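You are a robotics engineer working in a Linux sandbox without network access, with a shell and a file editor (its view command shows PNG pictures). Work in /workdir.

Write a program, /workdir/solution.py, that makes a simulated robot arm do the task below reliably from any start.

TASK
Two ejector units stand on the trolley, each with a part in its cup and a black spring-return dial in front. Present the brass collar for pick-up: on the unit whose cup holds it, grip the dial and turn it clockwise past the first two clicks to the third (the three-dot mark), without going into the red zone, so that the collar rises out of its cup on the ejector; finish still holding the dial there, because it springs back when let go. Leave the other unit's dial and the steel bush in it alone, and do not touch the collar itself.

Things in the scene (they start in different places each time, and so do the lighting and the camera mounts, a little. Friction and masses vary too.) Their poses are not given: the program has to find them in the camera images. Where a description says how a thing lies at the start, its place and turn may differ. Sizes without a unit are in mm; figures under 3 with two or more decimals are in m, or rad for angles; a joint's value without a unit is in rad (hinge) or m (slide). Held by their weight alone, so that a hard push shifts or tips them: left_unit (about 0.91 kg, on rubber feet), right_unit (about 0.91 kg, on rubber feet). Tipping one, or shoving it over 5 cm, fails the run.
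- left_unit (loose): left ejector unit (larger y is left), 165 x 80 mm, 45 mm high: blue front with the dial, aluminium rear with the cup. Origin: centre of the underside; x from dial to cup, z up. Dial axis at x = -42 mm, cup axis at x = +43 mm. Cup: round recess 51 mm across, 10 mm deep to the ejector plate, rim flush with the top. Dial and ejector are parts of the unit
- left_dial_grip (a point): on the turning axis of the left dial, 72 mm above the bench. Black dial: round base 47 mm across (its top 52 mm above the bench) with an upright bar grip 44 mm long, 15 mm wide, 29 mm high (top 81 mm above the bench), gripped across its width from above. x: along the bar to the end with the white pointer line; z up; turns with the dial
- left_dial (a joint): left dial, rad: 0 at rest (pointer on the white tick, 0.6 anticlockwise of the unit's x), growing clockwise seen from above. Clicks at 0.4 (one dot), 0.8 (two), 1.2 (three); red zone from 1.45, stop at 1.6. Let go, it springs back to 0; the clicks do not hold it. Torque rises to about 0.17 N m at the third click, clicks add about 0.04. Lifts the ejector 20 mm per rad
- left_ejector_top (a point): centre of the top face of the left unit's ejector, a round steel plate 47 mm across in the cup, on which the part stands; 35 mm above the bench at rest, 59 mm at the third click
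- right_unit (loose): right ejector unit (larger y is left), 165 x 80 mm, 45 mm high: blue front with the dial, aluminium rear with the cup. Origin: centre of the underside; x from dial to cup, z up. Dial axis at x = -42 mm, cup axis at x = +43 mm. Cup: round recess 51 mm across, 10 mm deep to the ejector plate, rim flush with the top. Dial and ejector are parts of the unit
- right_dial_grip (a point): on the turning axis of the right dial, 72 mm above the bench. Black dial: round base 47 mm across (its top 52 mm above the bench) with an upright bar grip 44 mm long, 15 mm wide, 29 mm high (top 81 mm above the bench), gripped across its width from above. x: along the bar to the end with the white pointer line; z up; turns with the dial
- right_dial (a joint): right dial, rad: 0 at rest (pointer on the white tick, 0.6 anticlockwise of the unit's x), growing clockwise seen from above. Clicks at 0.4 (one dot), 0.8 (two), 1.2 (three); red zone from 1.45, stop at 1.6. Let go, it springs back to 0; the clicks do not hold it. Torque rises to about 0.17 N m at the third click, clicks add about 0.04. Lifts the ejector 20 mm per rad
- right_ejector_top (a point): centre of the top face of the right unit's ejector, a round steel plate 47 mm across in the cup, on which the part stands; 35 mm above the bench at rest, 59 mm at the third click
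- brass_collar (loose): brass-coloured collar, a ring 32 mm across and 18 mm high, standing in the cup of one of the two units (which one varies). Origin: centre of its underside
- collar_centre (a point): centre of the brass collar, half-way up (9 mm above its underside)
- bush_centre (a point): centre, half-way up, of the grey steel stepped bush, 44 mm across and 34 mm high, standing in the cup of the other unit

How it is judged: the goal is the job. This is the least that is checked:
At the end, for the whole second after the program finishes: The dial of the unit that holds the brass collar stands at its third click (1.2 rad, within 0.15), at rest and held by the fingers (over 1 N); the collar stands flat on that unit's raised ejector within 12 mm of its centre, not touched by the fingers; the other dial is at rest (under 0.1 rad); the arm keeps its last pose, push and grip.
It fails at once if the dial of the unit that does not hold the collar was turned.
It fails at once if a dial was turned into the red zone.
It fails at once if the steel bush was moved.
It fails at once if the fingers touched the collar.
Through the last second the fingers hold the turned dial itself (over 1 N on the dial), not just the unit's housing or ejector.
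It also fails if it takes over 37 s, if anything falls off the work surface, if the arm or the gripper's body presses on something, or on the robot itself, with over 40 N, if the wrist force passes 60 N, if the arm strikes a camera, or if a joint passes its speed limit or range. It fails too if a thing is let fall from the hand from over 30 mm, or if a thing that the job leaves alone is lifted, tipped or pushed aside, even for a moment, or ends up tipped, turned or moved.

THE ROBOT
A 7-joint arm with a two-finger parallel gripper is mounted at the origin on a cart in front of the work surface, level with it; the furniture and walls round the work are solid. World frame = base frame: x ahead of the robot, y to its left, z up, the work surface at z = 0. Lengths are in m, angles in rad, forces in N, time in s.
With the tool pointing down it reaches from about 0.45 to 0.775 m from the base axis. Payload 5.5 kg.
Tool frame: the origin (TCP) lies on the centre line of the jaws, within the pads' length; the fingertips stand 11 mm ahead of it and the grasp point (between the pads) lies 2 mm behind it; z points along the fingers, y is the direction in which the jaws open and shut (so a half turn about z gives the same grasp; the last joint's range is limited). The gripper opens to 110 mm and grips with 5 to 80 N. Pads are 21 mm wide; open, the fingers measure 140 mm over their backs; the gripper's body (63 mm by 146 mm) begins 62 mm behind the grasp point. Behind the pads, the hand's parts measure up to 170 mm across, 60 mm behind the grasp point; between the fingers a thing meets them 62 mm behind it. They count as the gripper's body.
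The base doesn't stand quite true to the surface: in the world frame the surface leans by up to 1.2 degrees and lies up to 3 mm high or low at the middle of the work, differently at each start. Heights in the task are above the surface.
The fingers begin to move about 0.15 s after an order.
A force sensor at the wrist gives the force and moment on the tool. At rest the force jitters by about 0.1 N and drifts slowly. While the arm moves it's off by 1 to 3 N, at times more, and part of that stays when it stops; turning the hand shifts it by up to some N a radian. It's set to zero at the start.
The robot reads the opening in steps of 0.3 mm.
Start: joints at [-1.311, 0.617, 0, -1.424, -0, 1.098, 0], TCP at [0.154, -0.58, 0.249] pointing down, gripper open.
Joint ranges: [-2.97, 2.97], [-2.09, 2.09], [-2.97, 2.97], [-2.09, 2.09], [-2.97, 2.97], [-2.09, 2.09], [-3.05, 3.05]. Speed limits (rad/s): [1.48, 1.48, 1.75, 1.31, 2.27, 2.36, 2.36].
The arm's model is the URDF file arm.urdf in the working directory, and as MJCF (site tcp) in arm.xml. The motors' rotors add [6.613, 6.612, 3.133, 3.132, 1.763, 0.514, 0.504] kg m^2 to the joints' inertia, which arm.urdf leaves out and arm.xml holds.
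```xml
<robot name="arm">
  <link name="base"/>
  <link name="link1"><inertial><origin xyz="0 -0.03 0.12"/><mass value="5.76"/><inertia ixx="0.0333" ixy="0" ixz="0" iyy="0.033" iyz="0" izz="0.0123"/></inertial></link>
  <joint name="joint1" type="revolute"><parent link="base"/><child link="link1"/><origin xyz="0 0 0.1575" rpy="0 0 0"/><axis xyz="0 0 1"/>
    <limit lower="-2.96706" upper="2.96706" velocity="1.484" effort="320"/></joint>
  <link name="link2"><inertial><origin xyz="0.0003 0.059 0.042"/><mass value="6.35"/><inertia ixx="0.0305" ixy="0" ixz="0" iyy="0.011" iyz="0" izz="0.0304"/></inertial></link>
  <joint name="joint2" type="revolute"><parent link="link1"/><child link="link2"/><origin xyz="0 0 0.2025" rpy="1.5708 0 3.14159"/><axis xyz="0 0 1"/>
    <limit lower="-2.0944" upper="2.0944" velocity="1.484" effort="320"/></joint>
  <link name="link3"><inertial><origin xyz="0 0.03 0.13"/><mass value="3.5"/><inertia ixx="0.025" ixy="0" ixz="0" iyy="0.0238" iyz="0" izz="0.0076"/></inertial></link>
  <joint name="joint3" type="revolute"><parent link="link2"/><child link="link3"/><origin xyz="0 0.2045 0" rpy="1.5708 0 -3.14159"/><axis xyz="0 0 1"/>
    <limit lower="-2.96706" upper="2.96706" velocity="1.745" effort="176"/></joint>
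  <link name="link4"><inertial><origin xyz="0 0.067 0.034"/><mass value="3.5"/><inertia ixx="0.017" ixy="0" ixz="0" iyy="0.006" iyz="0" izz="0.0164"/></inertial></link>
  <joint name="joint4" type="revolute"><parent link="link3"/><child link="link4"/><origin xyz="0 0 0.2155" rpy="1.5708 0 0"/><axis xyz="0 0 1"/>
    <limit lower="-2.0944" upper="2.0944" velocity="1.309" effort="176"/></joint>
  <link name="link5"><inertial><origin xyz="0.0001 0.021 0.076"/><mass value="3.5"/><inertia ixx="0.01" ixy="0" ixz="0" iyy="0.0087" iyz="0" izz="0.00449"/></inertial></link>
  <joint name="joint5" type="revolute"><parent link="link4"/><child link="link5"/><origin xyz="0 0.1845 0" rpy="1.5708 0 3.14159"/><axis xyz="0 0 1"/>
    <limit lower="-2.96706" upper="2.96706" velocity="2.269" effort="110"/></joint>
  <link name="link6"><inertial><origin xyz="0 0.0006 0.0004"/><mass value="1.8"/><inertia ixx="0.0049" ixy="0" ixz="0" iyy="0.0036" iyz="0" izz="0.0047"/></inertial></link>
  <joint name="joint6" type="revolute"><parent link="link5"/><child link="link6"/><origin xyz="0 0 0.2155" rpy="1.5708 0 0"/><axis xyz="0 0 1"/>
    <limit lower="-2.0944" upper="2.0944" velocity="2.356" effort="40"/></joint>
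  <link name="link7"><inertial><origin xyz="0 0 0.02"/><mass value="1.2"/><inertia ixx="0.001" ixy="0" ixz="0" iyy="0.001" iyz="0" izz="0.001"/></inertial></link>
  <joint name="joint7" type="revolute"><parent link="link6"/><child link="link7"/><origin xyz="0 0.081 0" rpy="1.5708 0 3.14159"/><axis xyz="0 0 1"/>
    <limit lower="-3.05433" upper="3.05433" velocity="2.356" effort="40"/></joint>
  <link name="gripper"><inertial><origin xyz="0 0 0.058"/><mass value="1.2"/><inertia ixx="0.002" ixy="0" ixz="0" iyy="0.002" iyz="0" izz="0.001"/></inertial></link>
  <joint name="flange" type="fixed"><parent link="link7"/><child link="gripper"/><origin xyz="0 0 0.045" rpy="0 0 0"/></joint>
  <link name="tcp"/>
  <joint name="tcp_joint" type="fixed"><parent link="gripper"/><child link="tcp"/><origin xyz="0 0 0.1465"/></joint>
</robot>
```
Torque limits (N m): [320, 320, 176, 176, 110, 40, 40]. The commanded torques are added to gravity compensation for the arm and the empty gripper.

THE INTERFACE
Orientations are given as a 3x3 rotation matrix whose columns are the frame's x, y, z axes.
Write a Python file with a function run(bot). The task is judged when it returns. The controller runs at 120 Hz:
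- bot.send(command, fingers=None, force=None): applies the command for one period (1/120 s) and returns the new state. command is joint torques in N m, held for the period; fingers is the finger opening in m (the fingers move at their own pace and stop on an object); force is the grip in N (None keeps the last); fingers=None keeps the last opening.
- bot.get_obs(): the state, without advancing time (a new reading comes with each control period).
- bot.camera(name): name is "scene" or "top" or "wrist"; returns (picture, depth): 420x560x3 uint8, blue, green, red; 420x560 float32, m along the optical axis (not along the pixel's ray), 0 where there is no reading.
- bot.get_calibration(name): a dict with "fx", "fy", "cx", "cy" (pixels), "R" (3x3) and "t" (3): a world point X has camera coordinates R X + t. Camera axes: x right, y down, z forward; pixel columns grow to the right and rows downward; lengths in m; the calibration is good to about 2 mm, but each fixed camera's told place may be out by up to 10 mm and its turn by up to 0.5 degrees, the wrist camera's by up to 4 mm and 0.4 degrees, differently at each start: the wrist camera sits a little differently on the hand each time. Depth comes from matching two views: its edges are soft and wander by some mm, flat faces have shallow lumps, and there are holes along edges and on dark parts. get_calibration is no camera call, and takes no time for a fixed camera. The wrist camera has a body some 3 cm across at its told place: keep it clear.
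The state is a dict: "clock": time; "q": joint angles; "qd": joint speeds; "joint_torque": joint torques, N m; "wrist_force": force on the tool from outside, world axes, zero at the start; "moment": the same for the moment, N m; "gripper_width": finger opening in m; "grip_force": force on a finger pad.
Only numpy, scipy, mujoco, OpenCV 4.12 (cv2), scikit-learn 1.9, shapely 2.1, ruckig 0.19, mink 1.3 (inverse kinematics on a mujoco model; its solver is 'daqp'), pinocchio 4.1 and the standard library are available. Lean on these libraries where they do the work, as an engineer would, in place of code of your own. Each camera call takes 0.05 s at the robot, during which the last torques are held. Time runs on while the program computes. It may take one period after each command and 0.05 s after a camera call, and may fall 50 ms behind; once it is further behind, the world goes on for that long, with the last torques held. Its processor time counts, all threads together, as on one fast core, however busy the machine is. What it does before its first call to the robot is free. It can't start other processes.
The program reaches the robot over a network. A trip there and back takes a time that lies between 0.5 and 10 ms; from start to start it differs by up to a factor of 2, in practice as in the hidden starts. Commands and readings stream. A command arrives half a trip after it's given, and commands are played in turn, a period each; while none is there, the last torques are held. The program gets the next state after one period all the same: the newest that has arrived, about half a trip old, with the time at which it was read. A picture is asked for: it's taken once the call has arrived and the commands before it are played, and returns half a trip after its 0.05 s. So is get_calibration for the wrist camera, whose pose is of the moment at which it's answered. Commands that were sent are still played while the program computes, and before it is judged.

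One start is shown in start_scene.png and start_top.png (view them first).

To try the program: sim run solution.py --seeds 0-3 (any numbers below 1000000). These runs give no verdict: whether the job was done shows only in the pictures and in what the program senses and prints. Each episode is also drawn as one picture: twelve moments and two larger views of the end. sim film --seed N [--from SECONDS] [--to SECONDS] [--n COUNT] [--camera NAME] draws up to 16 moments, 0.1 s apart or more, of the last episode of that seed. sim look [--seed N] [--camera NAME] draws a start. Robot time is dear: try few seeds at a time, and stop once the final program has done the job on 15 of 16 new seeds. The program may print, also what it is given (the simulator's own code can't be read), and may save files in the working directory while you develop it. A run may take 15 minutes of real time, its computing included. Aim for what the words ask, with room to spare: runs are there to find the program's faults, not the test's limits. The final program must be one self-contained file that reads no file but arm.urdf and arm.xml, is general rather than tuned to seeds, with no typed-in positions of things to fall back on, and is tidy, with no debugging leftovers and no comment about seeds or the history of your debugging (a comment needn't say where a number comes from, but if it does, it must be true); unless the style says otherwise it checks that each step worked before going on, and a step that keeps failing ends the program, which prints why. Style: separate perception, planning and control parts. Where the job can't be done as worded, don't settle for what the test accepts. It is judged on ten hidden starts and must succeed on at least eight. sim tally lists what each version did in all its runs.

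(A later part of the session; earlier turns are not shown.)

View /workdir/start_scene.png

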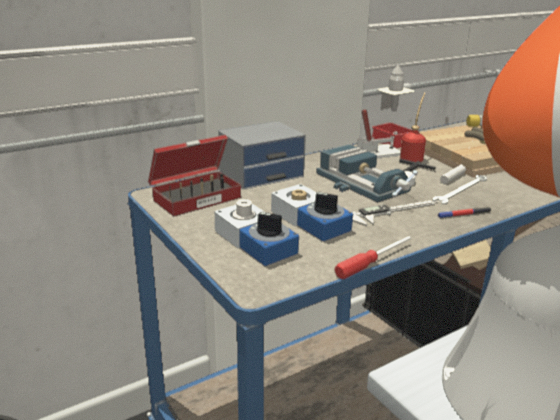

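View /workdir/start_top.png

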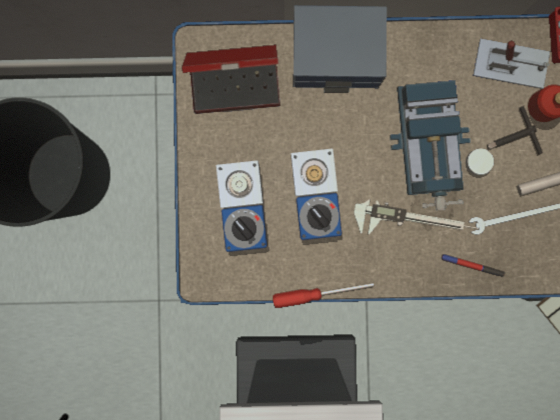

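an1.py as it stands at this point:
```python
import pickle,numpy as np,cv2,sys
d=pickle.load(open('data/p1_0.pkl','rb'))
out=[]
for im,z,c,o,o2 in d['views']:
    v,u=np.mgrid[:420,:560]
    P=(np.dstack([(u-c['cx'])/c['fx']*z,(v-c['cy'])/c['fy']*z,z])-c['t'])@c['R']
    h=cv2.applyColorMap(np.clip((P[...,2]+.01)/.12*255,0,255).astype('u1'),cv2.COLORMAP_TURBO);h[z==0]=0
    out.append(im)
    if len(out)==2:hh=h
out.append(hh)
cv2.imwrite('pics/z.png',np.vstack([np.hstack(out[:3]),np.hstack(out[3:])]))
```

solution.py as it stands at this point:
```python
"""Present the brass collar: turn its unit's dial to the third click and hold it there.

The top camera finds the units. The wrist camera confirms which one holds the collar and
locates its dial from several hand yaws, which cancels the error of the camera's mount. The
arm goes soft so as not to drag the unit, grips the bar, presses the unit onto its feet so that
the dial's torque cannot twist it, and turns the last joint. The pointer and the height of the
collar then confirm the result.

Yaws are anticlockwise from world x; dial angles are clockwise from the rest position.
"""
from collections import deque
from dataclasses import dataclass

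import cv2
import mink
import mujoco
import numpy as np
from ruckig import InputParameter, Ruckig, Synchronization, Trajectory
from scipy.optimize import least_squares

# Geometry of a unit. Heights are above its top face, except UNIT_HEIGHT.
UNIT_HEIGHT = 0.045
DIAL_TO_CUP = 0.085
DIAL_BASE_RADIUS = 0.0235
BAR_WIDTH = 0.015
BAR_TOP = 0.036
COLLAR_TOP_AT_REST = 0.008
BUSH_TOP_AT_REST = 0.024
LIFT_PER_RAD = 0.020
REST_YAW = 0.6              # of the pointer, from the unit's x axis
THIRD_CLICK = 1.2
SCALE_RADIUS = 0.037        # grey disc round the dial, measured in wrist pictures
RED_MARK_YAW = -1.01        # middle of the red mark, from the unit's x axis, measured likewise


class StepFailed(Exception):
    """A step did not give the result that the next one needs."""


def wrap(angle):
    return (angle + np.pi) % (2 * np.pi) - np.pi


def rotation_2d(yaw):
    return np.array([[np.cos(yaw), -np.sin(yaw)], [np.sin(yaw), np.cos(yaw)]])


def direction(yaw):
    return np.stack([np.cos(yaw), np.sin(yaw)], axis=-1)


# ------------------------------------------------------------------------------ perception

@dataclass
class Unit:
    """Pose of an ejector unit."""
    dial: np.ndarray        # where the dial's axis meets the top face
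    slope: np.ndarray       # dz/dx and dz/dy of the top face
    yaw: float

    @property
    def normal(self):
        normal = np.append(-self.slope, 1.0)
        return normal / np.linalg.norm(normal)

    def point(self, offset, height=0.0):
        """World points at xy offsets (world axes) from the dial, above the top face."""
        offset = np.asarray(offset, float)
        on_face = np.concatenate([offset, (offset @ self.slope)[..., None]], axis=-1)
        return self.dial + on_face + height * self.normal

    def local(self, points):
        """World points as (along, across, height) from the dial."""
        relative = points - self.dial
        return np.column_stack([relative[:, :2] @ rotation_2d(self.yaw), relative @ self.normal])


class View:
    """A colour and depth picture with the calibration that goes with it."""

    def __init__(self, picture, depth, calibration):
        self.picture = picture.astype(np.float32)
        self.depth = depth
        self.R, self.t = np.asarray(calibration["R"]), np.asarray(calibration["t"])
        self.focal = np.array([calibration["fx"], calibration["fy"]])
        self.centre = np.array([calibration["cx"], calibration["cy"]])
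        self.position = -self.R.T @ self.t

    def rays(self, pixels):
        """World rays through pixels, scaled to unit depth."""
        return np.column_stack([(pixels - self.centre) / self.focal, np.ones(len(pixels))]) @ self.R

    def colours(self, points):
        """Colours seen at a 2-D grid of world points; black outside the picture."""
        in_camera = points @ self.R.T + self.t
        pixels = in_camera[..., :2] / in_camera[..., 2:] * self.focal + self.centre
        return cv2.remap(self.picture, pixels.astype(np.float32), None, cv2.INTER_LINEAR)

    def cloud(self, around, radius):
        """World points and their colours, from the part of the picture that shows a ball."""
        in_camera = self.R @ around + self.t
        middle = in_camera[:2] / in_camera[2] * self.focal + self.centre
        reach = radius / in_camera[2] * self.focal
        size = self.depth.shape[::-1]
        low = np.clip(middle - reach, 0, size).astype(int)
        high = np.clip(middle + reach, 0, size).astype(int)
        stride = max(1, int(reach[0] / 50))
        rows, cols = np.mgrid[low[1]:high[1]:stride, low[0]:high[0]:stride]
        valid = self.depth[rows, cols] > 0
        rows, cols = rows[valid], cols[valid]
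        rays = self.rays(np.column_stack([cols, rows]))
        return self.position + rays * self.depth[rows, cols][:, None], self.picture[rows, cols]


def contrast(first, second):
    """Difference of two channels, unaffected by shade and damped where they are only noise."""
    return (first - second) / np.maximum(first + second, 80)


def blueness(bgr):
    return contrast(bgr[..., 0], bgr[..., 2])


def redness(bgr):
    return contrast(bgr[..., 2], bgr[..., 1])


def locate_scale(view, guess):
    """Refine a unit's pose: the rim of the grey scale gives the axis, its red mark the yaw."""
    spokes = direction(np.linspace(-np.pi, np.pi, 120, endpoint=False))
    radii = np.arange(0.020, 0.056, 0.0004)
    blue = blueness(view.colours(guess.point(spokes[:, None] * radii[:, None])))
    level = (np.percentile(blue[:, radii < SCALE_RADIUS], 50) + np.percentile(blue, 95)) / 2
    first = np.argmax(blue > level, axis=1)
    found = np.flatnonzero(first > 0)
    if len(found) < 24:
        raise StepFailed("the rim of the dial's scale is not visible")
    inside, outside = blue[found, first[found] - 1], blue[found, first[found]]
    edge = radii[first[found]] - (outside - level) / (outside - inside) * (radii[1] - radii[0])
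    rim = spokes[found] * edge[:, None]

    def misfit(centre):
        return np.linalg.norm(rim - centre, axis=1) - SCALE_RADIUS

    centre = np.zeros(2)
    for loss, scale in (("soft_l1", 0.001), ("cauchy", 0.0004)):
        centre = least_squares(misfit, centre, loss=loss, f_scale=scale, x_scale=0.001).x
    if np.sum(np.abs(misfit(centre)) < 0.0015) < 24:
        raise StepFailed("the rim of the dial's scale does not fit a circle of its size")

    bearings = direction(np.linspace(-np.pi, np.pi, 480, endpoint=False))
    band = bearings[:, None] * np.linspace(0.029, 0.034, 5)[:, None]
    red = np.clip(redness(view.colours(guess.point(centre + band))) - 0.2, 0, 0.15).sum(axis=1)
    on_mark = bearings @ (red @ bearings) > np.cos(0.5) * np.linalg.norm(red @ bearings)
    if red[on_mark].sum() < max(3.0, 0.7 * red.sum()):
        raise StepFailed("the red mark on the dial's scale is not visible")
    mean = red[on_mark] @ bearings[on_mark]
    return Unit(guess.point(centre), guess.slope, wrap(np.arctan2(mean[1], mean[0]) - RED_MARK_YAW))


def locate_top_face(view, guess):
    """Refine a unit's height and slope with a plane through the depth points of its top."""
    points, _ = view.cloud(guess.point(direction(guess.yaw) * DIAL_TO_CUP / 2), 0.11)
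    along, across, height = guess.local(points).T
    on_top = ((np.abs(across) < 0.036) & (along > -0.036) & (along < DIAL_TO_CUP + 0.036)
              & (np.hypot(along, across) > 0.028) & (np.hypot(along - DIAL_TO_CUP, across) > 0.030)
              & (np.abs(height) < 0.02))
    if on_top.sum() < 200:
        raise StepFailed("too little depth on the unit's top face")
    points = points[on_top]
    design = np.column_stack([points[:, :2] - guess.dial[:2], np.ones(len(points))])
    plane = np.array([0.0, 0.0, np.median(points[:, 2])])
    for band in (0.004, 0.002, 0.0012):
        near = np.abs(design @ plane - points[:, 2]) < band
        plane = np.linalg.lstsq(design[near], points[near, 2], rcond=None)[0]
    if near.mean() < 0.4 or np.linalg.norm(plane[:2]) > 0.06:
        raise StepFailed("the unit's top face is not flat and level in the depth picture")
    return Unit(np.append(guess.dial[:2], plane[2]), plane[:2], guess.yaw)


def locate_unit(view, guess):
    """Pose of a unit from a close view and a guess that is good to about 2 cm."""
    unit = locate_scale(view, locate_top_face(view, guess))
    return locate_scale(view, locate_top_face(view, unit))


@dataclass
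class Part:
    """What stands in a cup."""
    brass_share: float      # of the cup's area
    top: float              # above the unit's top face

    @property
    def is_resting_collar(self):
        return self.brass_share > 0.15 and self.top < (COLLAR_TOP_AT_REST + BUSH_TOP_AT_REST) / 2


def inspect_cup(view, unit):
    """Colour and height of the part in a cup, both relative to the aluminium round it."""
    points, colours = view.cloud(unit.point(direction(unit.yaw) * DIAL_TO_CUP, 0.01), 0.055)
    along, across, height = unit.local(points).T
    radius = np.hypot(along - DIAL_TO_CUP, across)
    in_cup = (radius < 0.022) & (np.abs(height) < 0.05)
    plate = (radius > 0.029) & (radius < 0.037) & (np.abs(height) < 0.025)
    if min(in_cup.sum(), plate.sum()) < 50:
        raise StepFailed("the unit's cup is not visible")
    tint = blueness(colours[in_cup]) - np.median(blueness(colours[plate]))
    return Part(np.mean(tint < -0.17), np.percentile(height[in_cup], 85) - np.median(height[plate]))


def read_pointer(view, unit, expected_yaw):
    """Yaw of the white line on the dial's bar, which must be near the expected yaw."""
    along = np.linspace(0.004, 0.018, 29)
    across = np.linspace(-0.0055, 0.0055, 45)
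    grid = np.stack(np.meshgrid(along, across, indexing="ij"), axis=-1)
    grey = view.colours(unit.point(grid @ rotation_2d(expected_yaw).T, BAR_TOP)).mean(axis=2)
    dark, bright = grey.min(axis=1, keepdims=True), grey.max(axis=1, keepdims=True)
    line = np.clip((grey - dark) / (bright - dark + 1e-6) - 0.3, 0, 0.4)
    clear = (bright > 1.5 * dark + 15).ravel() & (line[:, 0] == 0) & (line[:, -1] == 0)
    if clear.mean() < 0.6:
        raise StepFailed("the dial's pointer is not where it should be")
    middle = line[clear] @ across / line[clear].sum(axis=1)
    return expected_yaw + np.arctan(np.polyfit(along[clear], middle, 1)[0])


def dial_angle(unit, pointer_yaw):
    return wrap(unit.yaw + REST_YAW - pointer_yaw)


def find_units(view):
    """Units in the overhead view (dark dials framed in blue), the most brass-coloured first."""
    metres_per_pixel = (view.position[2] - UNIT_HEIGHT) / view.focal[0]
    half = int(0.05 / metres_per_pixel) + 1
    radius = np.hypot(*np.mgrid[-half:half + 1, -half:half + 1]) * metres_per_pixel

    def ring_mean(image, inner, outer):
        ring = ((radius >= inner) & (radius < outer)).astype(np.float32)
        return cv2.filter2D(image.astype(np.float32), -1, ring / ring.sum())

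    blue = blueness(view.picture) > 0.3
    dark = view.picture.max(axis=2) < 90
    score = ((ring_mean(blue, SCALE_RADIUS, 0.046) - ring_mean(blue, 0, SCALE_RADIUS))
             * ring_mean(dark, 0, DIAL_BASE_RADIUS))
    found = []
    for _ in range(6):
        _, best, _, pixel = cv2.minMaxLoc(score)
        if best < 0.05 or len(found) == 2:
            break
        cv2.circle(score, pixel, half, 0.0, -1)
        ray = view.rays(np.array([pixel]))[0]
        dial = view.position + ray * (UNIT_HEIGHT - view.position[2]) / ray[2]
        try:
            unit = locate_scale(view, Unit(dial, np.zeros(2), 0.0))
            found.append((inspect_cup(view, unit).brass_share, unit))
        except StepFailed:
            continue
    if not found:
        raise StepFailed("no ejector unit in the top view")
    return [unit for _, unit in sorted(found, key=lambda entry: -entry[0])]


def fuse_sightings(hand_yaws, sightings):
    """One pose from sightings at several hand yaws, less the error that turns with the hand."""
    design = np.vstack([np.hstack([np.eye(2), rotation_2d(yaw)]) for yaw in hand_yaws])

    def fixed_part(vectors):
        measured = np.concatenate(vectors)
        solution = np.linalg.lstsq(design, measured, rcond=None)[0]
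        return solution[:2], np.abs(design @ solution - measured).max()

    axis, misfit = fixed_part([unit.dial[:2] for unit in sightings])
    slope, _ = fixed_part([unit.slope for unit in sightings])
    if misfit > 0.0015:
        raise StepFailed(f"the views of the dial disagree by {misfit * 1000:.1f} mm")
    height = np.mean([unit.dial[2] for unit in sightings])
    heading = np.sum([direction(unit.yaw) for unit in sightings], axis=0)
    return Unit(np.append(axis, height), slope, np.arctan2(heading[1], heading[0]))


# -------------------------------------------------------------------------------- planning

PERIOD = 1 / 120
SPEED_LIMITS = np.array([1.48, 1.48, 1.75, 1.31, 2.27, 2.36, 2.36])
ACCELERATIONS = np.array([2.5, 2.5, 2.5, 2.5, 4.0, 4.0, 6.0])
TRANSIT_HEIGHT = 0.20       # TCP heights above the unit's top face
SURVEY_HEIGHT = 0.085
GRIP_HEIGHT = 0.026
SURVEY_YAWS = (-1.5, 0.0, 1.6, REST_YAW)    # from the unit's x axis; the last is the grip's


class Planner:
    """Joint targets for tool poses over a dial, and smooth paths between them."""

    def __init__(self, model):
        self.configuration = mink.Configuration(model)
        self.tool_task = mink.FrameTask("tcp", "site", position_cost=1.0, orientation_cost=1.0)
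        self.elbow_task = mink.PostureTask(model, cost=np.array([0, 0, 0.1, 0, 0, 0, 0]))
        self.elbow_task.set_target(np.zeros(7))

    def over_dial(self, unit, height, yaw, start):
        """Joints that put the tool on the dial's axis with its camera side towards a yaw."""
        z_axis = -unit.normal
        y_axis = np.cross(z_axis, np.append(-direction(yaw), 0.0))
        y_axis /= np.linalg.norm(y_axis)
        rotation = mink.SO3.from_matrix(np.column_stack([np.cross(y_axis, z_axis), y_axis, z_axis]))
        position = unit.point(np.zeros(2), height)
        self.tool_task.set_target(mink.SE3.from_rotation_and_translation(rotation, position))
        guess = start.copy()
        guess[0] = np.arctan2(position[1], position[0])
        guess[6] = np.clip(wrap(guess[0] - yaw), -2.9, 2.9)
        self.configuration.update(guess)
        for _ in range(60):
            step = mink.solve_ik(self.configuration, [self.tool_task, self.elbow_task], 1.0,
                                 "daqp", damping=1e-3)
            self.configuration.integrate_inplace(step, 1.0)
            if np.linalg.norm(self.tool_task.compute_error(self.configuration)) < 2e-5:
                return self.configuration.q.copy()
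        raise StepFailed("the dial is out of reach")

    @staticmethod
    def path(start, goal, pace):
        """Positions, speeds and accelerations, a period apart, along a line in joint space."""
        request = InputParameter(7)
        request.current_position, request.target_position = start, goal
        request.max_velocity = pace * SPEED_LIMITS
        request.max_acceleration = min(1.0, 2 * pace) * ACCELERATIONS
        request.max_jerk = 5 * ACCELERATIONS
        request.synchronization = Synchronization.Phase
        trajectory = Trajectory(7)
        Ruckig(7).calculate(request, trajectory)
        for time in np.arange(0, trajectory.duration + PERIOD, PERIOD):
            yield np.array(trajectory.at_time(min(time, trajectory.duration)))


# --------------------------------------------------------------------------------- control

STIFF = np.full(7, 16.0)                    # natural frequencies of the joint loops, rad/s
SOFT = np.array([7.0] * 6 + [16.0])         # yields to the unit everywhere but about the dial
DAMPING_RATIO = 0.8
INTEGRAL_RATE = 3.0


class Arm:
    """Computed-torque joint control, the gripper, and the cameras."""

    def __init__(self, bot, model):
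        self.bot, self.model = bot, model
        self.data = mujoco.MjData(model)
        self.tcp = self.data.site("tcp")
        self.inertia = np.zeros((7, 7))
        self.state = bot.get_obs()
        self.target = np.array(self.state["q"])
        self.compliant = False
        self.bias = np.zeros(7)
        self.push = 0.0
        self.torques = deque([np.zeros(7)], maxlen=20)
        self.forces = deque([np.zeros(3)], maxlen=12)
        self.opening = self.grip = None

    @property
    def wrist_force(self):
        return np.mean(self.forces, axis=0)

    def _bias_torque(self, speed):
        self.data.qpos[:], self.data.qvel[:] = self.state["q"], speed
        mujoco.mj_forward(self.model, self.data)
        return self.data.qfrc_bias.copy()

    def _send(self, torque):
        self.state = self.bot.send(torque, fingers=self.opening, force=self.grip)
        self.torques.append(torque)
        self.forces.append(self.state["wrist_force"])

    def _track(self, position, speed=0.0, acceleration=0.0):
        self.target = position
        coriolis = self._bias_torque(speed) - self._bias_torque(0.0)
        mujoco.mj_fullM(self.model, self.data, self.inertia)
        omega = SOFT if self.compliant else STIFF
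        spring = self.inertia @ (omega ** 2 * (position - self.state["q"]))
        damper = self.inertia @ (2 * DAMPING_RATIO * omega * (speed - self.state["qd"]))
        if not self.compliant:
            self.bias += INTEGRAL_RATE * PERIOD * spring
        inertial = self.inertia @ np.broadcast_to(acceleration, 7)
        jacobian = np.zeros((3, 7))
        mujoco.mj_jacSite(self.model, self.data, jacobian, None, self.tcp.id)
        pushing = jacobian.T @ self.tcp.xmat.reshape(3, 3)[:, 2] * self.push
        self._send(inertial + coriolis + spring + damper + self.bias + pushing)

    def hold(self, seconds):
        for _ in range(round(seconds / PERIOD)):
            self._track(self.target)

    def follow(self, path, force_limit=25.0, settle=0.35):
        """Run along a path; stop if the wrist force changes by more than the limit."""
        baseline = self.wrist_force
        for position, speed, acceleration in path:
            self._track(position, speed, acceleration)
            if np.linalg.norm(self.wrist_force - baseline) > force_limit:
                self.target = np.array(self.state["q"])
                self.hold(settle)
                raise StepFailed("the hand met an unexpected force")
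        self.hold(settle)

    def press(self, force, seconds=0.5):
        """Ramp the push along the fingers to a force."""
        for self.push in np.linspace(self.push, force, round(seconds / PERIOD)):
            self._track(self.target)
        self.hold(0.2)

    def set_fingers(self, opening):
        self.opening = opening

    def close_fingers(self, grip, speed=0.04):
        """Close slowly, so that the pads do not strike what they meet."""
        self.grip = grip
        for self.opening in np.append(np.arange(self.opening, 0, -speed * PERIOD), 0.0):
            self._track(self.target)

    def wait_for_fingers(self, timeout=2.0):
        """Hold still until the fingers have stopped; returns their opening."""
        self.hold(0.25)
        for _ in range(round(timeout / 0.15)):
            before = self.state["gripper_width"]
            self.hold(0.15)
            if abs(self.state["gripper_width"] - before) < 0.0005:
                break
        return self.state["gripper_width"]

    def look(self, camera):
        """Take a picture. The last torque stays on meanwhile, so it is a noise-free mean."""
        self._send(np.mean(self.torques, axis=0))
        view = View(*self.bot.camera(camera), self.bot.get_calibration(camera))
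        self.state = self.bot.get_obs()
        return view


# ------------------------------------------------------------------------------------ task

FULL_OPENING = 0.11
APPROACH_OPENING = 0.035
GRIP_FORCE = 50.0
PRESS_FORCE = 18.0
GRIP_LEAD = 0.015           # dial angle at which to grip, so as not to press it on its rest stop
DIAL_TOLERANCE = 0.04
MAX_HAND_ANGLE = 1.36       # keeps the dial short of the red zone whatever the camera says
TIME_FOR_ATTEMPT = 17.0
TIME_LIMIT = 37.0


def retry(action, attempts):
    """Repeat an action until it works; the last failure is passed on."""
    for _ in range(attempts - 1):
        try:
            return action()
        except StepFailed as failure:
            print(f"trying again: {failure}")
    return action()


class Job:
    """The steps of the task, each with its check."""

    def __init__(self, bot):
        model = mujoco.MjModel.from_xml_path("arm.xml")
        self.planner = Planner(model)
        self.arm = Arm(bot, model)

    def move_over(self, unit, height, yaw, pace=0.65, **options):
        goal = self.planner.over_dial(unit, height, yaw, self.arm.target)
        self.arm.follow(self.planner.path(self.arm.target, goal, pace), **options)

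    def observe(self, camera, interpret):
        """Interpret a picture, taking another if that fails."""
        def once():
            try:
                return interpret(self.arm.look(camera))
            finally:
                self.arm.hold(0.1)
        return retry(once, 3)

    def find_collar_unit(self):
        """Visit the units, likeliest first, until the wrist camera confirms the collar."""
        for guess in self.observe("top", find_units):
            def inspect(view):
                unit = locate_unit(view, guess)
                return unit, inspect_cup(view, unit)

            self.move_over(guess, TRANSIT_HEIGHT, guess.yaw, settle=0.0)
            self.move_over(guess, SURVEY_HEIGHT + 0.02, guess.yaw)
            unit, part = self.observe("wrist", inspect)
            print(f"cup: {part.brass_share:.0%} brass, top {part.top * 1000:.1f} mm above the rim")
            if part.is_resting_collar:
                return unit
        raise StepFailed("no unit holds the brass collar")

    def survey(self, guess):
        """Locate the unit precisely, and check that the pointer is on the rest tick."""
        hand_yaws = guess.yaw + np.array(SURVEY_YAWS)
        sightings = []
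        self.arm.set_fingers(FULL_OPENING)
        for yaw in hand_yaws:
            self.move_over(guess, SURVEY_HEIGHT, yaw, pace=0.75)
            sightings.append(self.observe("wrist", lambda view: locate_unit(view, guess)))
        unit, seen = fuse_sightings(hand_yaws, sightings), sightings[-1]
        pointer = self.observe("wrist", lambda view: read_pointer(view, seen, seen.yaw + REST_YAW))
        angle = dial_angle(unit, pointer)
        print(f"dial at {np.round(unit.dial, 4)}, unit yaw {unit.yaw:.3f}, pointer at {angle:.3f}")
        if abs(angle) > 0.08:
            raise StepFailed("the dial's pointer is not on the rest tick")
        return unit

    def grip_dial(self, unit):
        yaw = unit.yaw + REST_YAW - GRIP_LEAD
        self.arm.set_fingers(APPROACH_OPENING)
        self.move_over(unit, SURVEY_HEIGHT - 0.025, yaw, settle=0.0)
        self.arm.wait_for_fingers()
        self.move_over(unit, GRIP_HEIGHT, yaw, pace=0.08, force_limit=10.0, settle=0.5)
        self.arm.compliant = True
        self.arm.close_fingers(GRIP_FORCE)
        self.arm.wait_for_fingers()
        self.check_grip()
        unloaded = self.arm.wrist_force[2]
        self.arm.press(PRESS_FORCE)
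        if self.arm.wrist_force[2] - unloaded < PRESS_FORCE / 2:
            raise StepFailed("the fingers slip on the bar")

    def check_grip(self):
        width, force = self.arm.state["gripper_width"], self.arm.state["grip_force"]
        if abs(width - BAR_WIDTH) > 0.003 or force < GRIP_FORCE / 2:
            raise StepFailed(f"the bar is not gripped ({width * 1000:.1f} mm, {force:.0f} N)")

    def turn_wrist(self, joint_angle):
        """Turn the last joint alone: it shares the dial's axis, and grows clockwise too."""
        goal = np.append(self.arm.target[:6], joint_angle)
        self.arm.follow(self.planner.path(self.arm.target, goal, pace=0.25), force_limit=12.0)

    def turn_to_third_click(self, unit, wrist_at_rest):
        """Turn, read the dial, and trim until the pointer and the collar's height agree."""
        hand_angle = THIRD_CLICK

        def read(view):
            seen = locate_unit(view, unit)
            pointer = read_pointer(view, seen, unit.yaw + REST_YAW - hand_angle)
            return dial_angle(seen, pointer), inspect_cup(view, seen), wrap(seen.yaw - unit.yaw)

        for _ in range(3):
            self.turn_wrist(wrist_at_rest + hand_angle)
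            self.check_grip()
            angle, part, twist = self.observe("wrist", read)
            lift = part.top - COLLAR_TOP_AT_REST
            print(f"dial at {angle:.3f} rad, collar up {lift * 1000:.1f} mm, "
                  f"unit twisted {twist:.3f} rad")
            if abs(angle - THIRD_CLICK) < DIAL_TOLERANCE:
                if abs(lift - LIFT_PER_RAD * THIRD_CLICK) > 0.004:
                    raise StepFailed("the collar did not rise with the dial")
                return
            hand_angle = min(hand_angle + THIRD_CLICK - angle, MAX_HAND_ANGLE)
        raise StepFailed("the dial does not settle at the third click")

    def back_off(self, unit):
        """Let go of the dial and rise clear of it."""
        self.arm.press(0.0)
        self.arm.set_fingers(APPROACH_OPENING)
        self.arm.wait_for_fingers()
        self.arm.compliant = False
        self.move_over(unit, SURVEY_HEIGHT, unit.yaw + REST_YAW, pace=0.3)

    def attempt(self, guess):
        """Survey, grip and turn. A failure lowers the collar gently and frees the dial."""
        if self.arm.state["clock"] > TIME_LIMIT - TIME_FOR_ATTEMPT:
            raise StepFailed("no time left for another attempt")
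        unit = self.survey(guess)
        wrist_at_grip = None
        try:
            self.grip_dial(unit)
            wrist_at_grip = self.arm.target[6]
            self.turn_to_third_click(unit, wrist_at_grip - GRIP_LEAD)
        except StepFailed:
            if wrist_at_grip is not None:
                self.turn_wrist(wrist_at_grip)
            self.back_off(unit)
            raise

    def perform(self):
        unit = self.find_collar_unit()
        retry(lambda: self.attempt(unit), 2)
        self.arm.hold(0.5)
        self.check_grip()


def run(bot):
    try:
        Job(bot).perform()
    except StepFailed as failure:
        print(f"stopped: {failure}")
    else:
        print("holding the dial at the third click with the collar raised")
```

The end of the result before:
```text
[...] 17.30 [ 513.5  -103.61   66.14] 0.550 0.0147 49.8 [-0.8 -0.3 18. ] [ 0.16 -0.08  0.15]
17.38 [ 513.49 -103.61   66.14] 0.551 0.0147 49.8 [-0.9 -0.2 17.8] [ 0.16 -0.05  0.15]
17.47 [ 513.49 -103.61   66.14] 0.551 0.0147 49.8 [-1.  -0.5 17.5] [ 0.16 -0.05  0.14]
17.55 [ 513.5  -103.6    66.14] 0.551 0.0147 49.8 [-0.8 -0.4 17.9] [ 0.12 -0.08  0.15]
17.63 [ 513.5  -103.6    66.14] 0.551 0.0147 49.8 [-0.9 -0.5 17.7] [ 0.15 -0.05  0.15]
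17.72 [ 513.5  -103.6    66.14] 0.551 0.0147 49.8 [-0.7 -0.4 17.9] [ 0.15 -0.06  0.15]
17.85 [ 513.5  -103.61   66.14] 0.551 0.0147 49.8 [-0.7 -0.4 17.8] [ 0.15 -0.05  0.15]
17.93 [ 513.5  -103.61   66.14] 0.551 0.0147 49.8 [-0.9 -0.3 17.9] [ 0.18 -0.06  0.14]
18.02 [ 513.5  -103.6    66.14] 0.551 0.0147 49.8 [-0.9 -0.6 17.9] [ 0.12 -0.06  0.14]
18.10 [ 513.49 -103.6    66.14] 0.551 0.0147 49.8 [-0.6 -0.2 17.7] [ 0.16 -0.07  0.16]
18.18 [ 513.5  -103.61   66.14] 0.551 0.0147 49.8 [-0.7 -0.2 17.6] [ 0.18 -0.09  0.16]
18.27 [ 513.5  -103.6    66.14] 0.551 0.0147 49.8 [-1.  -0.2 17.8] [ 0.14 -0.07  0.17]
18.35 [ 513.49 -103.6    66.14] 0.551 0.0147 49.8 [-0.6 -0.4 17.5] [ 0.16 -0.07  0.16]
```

```bash
cd /workdir; python - <<'E'
s=open('solution.py').read()
def rep(a,b):
    global s
    assert s.count(a)==1,a
    s=s.replace(a,b)
a=s.index("    def back_off(self, unit):");b=s.index("def run(bot):")
s=s[:a]+'''    def back_off(self, unit):
        """Turn the dial back, which lowers the collar gently, let go and rise clear."""
        if self.wrist_at_grip is not None:
            self.turn_wrist(self.wrist_at_grip)
            self.wrist_at_grip = None
        self.arm.press(0.0)
        self.arm.set_fingers(APPROACH_OPENING)
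        self.arm.wait_for_fingers()
        self.arm.compliant = False
        self.move_over(unit, SURVEY_HEIGHT, unit.yaw + REST_YAW, pace=0.3)

    def perform(self):
        unit = self.find_collar_unit()
        while self.arm.state["clock"] < TIME_LIMIT - TIME_FOR_ATTEMPT:
            try:
                unit = self.survey(unit)
                self.grip_dial(unit)
                self.turn_to_third_click(unit)
                self.arm.hold(0.5)
                self.check_grip()
                return
            except StepFailed as failure:
                print(f"attempt failed: {failure}")
                self.back_off(unit)
        raise StepFailed("no time left for another attempt")


'''+s[b:]
a=s.index("def retry(");b=s.index("class Job:")
s=s[:a]+s[b:]
a=s.index("    def observe(");b=s.index("    def find_collar_unit")
s=s[:a]+'''    def observe(self, camera, interpret):
        """Interpret a picture, taking another if that fails."""
        for pictures_left in reversed(range(PICTURES_PER_LOOK)):
            try:
                return interpret(self.arm.look(camera))
            except StepFailed as failure:
                if not pictures_left:
                    raise
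                print(f"looking again: {failure}")
            finally:
                self.arm.hold(0.1)

'''+s[b:]
rep("TIME_FOR_ATTEMPT = 17.0","PICTURES_PER_LOOK = 3\nTIME_FOR_ATTEMPT = 17.0")
rep("        self.arm = Arm(bot, model)\n","        self.arm = Arm(bot, model)\n        self.wrist_at_grip = None\n")
rep("""            raise StepFailed("the fingers slip on the bar")
""","""            raise StepFailed("the fingers slip on the bar")
        self.wrist_at_grip = self.arm.target[6]
""")
rep("def turn_to_third_click(self, unit, wrist_at_rest):","def turn_to_third_click(self, unit):")
rep("self.turn_wrist(wrist_at_rest + hand_angle)","self.turn_wrist(self.wrist_at_grip + hand_angle - GRIP_LEAD)")
open('solution.py','w').write(s)
E
for s in $(seq 100 139); do sim look --seed $s --camera top >/dev/null; done
cat > t2.py <<'E'
import pickle,numpy as np,cv2
from solution import *
np.set_printoptions(precision=3,suppress=True,linewidth=200)
c=pickle.load(open('data/p1_0.pkl','rb'))['top'][2]
P=Planner(mujoco.MjModel.from_xml_path('arm.xml'));T=[]
for s in range(100,140):
    im=cv2.imread(f'pics/look_{s}.png');v=View(im,np.full((420,560),1.335,'f4'),c)
    us=find_units(v);o=''
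    for u in us:
        q=P.over_dial(u,.026,u.yaw+.6,np.array([0,.6,0,-1.4,0,1.1,0]));q2=P.over_dial(u,.2,u.yaw,q)
        o+=' | %s yaw %5.2f brass %.2f q4 %.2f %.2f'%(u.dial[:2],u.yaw,inspect_cup(v,u).brass_share,q[3],q2[3])
    print(s,len(us),o)
    u=us[0];p=v.R@u.point(direction(u.yaw)*.085)+v.t;cv2.circle(im,tuple((p[:2]/p[2]*v.focal+v.centre).astype(int)),18,(0,255,0),1);T.append(im[120:310,170:390])
cv2.imwrite('pics/z.png',np.vstack([np.hstack(T[i:i+8]) for i in range(0,40,8)]))
E
python t2.py
```

View /workdir/pics/z.png

```text
[ WARN:0@0.572] global loadsave.cpp:275 findDecoder imread_('pics/look_100.png'): can't open/read file: check file path/integrity
Traceback (most recent call last):
  File "/workdir/t2.py", line 7, in <module>
    im=cv2.imread(f'pics/look_{s}.png');v=View(im,np.full((420,560),1.335,'f4'),c)
                                          ~~~~^^^^^^^^^^^^^^^^^^^^^^^^^^^^^^^^^^^^
  File "/workdir/solution.py", line 82, in __init__
    self.picture = picture.astype(np.float32)
                   ^^^^^^^^^^^^^^
AttributeError: 'NoneType' object has no attribute 'astype'
```

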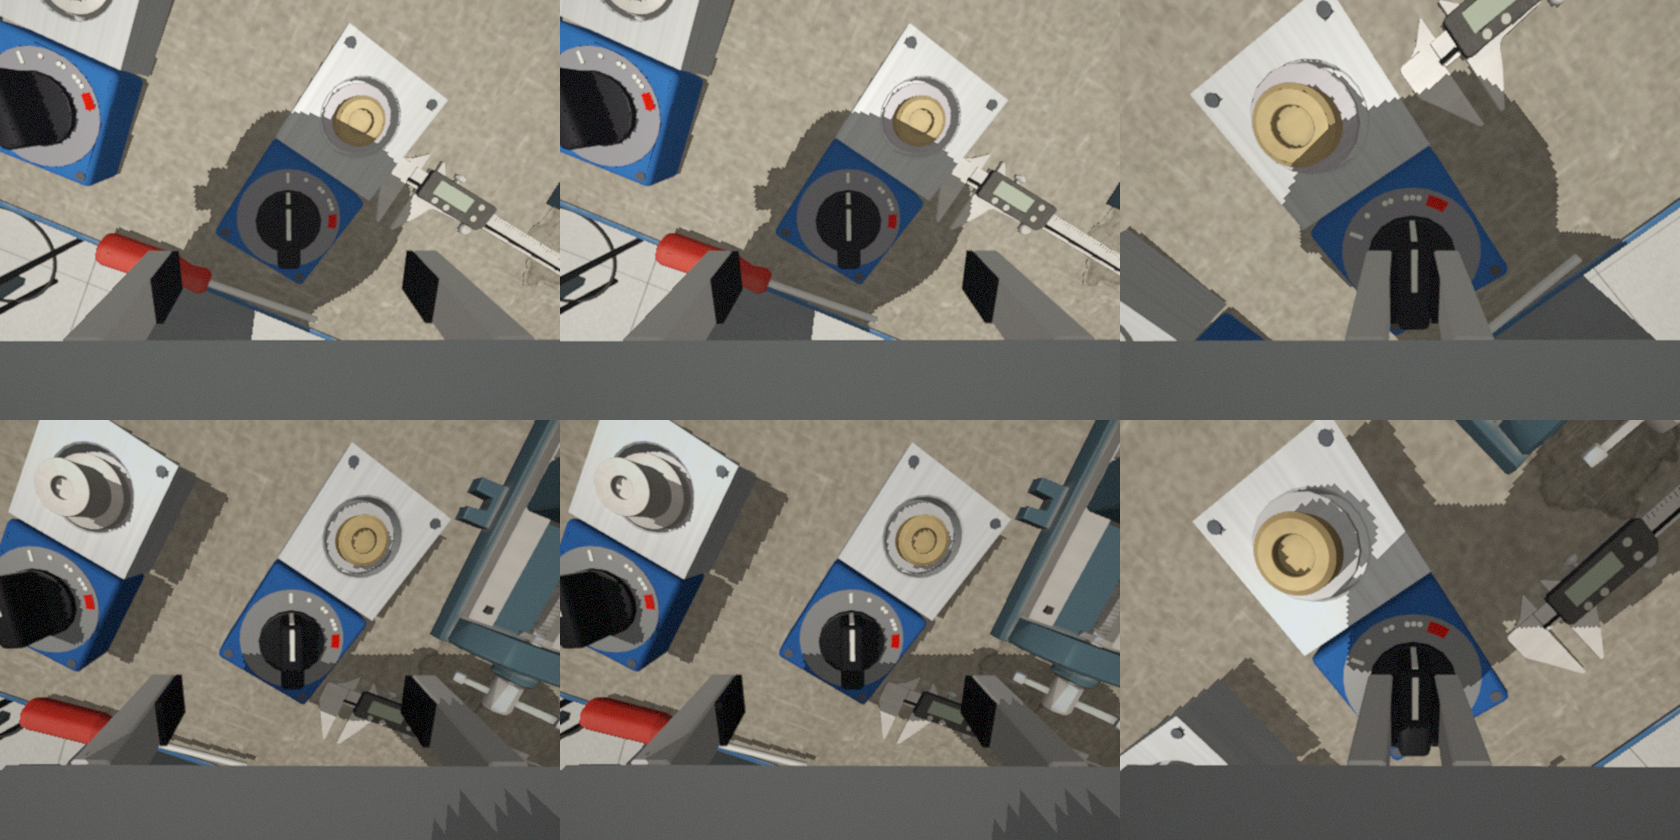

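```bash
cd /workdir; ls pics | grep look | sort -V | tr '\n' ' '; sed -i "s/look_{s}/look_{s-93}/" t2.py; python t2.py
```

View /workdir/pics/z.png

```text
look_1.png look_2.png look_3.png look_4.png look_5.png look_6.png look_7.png look_8.png look_9.png look_10.png look_11.png look_12.png look_13.png look_14.png look_15.png look_16.png look_17.png look_18.png look_19.png look_20.png look_21.png look_22.png look_23.png look_24.png look_25.png look_26.png look_27.png look_28.png look_29.png look_30.png look_31.png look_32.png look_33.png look_34.png look_35.png look_36.png look_37.png look_38.png look_39.png look_40.png look_41.png look_42.png look_43.png look_44.png look_45.png look_46.png 100 2  | [ 0.546 -0.043] yaw  0.15 brass 0.51 q4 -1.68 -1.60 | [0.536 0.169] yaw -0.19 brass 0.00 q4 -1.63 -1.56
101 2  | [ 0.413 -0.044] yaw -0.09 brass 0.46 q4 -2.08 -2.00 | [0.495 0.105] yaw  0.01 brass 0.00 q4 -1.81 -1.74
102 2  | [0.515 0.052] yaw -0.05 brass 0.47 q4 -1.77 -1.70 | [ 0.472 -0.088] yaw  0.04 brass 0.00 q4 -1.89 -1.81
Traceback (most recent call last):
  File "/workdir/t2.py", line 10, in <module>
    q=P.over_dial(u,.026,u.yaw+.6,np.array([0,.6,0,-1.4,0,1.1,0]));q2=P.over_dial(u,.2,u.yaw,q)
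  File "/workdir/solution.py", line 318, in over_dial
    raise StepFailed("the dial is out of reach")
solution.StepFailed: the dial is out of reach
```

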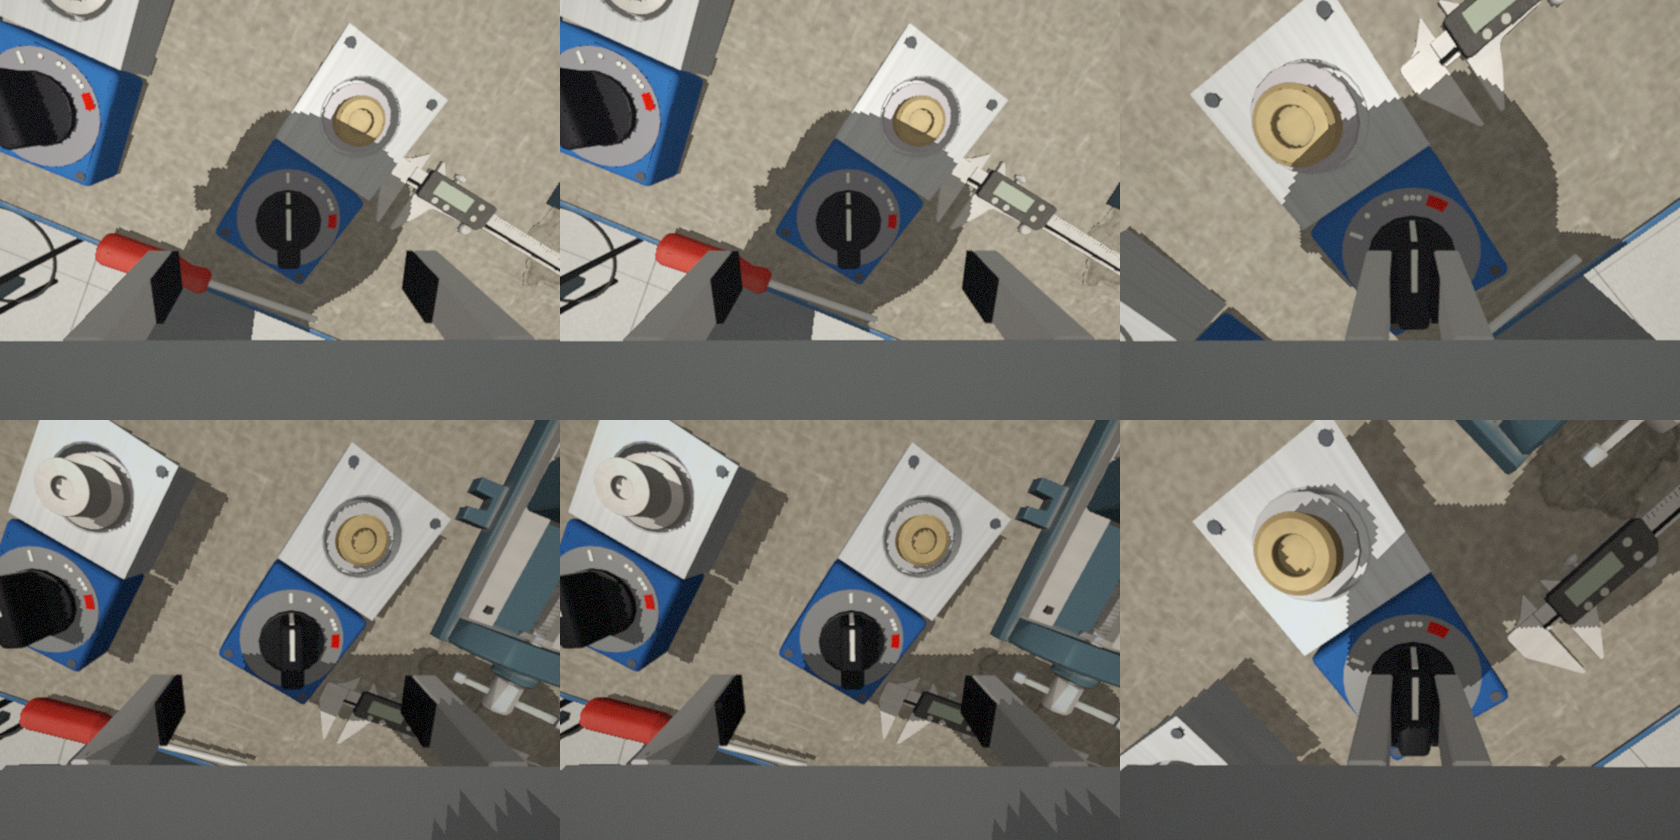

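```bash
cd /workdir; sed -i "s/^        q=P.over_dial.*/        pass/; s/ q4 %.2f %.2f'/'/; s/,q\[3\],q2\[3\])/)/" t2.py; python t2.py
```

View /workdir/pics/z.png

```text
100 2  | [ 0.546 -0.043] yaw  0.15 brass 0.51 | [0.536 0.169] yaw -0.19 brass 0.00
101 2  | [ 0.413 -0.044] yaw -0.09 brass 0.46 | [0.495 0.105] yaw  0.01 brass 0.00
102 2  | [0.515 0.052] yaw -0.05 brass 0.47 | [ 0.472 -0.088] yaw  0.04 brass 0.00
103 2  | [ 0.403 -0.015] yaw  0.05 brass 0.46 | [0.376 0.166] yaw  0.04 brass 0.00
104 2  | [ 0.429 -0.103] yaw -0.07 brass 0.49 | [0.488 0.095] yaw -0.13 brass 0.00
105 2  | [ 0.559 -0.145] yaw  0.07 brass 0.50 | [0.521 0.038] yaw -0.02 brass 0.00
106 2  | [ 0.444 -0.095] yaw -0.17 brass 0.48 | [0.453 0.091] yaw -0.02 brass 0.00
107 2  | [ 0.476 -0.148] yaw  0.05 brass 0.50 | [ 0.517 -0.004] yaw  0.01 brass 0.00
108 2  | [ 0.445 -0.062] yaw -0.16 brass 0.47 | [0.518 0.133] yaw  0.12 brass 0.00
109 2  | [0.51  0.062] yaw -0.08 brass 0.47 | [ 0.501 -0.072] yaw -0.15 brass 0.00
110 2  | [ 0.428 -0.034] yaw  0.03 brass 0.45 | [0.518 0.137] yaw -0.03 brass 0.00
111 2  | [0.459 0.142] yaw  0.19 brass 0.51 | [ 0.473 -0.033] yaw -0.13 brass 0.00
112 2  | [0.454 0.147] yaw -0.18 brass 0.47 | [ 0.495 -0.126] yaw -0.10 brass 0.00
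113 2  | [0.484 0.093] yaw  0.01 brass 0.43 | [ 0.577 -0.093] yaw -0.17 brass 0.00
114 2  | [0.473 0.048] yaw  0.07 brass 0.49 | [ 0.55  -0.062] yaw -0.02 brass 0.00
115 2  | [ 0.43 -0.  ] yaw  0.09 brass 0.48 | [0.436 0.141] yaw -0.05 brass 0.00
116 2  | [0.416 0.106] yaw  0.16 brass 0.50 | [ 0.495 -0.049] yaw -0.02 brass 0.00
117 2  | [ 0.428 -0.042] yaw -0.09 brass 0.46 | [0.479 0.142] yaw -0.08 brass 0.00
118 2  | [ 0.426 -0.008] yaw  0.11 brass 0.48 | [0.427 0.179] yaw -0.09 brass 0.00
119 2  | [0.44  0.138] yaw -0.12 brass 0.46 | [ 0.452 -0.101] yaw -0.17 brass 0.00
120 2  | [ 0.495 -0.036] yaw -0.06 brass 0.47 | [0.53 0.12] yaw  0.08 brass 0.00
121 2  | [ 0.535 -0.077] yaw -0.07 brass 0.45 | [0.541 0.08 ] yaw  0.02 brass 0.00
122 2  | [0.528 0.079] yaw -0.09 brass 0.48 | [ 0.497 -0.1  ] yaw -0.16 brass 0.00
123 2  | [0.56  0.097] yaw -0.15 brass 0.49 | [ 0.538 -0.099] yaw -0.12 brass 0.00
124 2  | [0.411 0.152] yaw  0.11 brass 0.50 | [ 0.526 -0.021] yaw  0.04 brass 0.00
125 2  | [ 0.467 -0.166] yaw  0.11 brass 0.49 | [0.562 0.02 ] yaw -0.15 brass 0.00
126 2  | [0.443 0.184] yaw  0.11 brass 0.48 | [0.473 0.019] yaw  0.01 brass 0.00
127 2  | [ 0.525 -0.011] yaw  0.11 brass 0.44 | [0.498 0.158] yaw  0.17 brass 0.00
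128 2  | [0.518 0.049] yaw -0.02 brass 0.48 | [ 0.483 -0.093] yaw  0.14 brass 0.00
129 2  | [0.424 0.071] yaw  0.11 brass 0.48 | [ 0.422 -0.054] yaw -0.10 brass 0.00
130 2  | [ 0.526 -0.018] yaw  0.02 brass 0.46 | [0.49  0.153] yaw -0.01 brass 0.00
131 2  | [ 0.431 -0.041] yaw -0.00 brass 0.46 | [0.505 0.133] yaw -0.17 brass 0.00
132 2  | [0.431 0.129] yaw  0.12 brass 0.48 | [ 0.534 -0.007] yaw  0.14 brass 0.00
133 2  | [0.503 0.053] yaw -0.07 brass 0.43 | [ 0.494 -0.087] yaw -0.19 brass 0.00
134 2  | [0.51  0.132] yaw  0.13 brass 0.52 | [0.511 0.024] yaw  0.05 brass 0.00
135 2  | [ 0.485 -0.005] yaw -0.01 brass 0.43 | [0.496 0.149] yaw  0.11 brass 0.00
136 2  | [0.522 0.116] yaw -0.09 brass 0.47 | [ 0.559 -0.09 ] yaw -0.15 brass 0.00
137 2  | [ 0.446 -0.061] yaw -0.07 brass 0.52 | [0.493 0.117] yaw  0.08 brass 0.00
138 2  | [ 0.519 -0.078] yaw -0.15 brass 0.45 | [0.49 0.12] yaw  0.15 brass 0.00
139 2  | [0.486 0.142] yaw  0.04 brass 0.48 | [ 0.498 -0.102] yaw  0.12 brass 0.00
```

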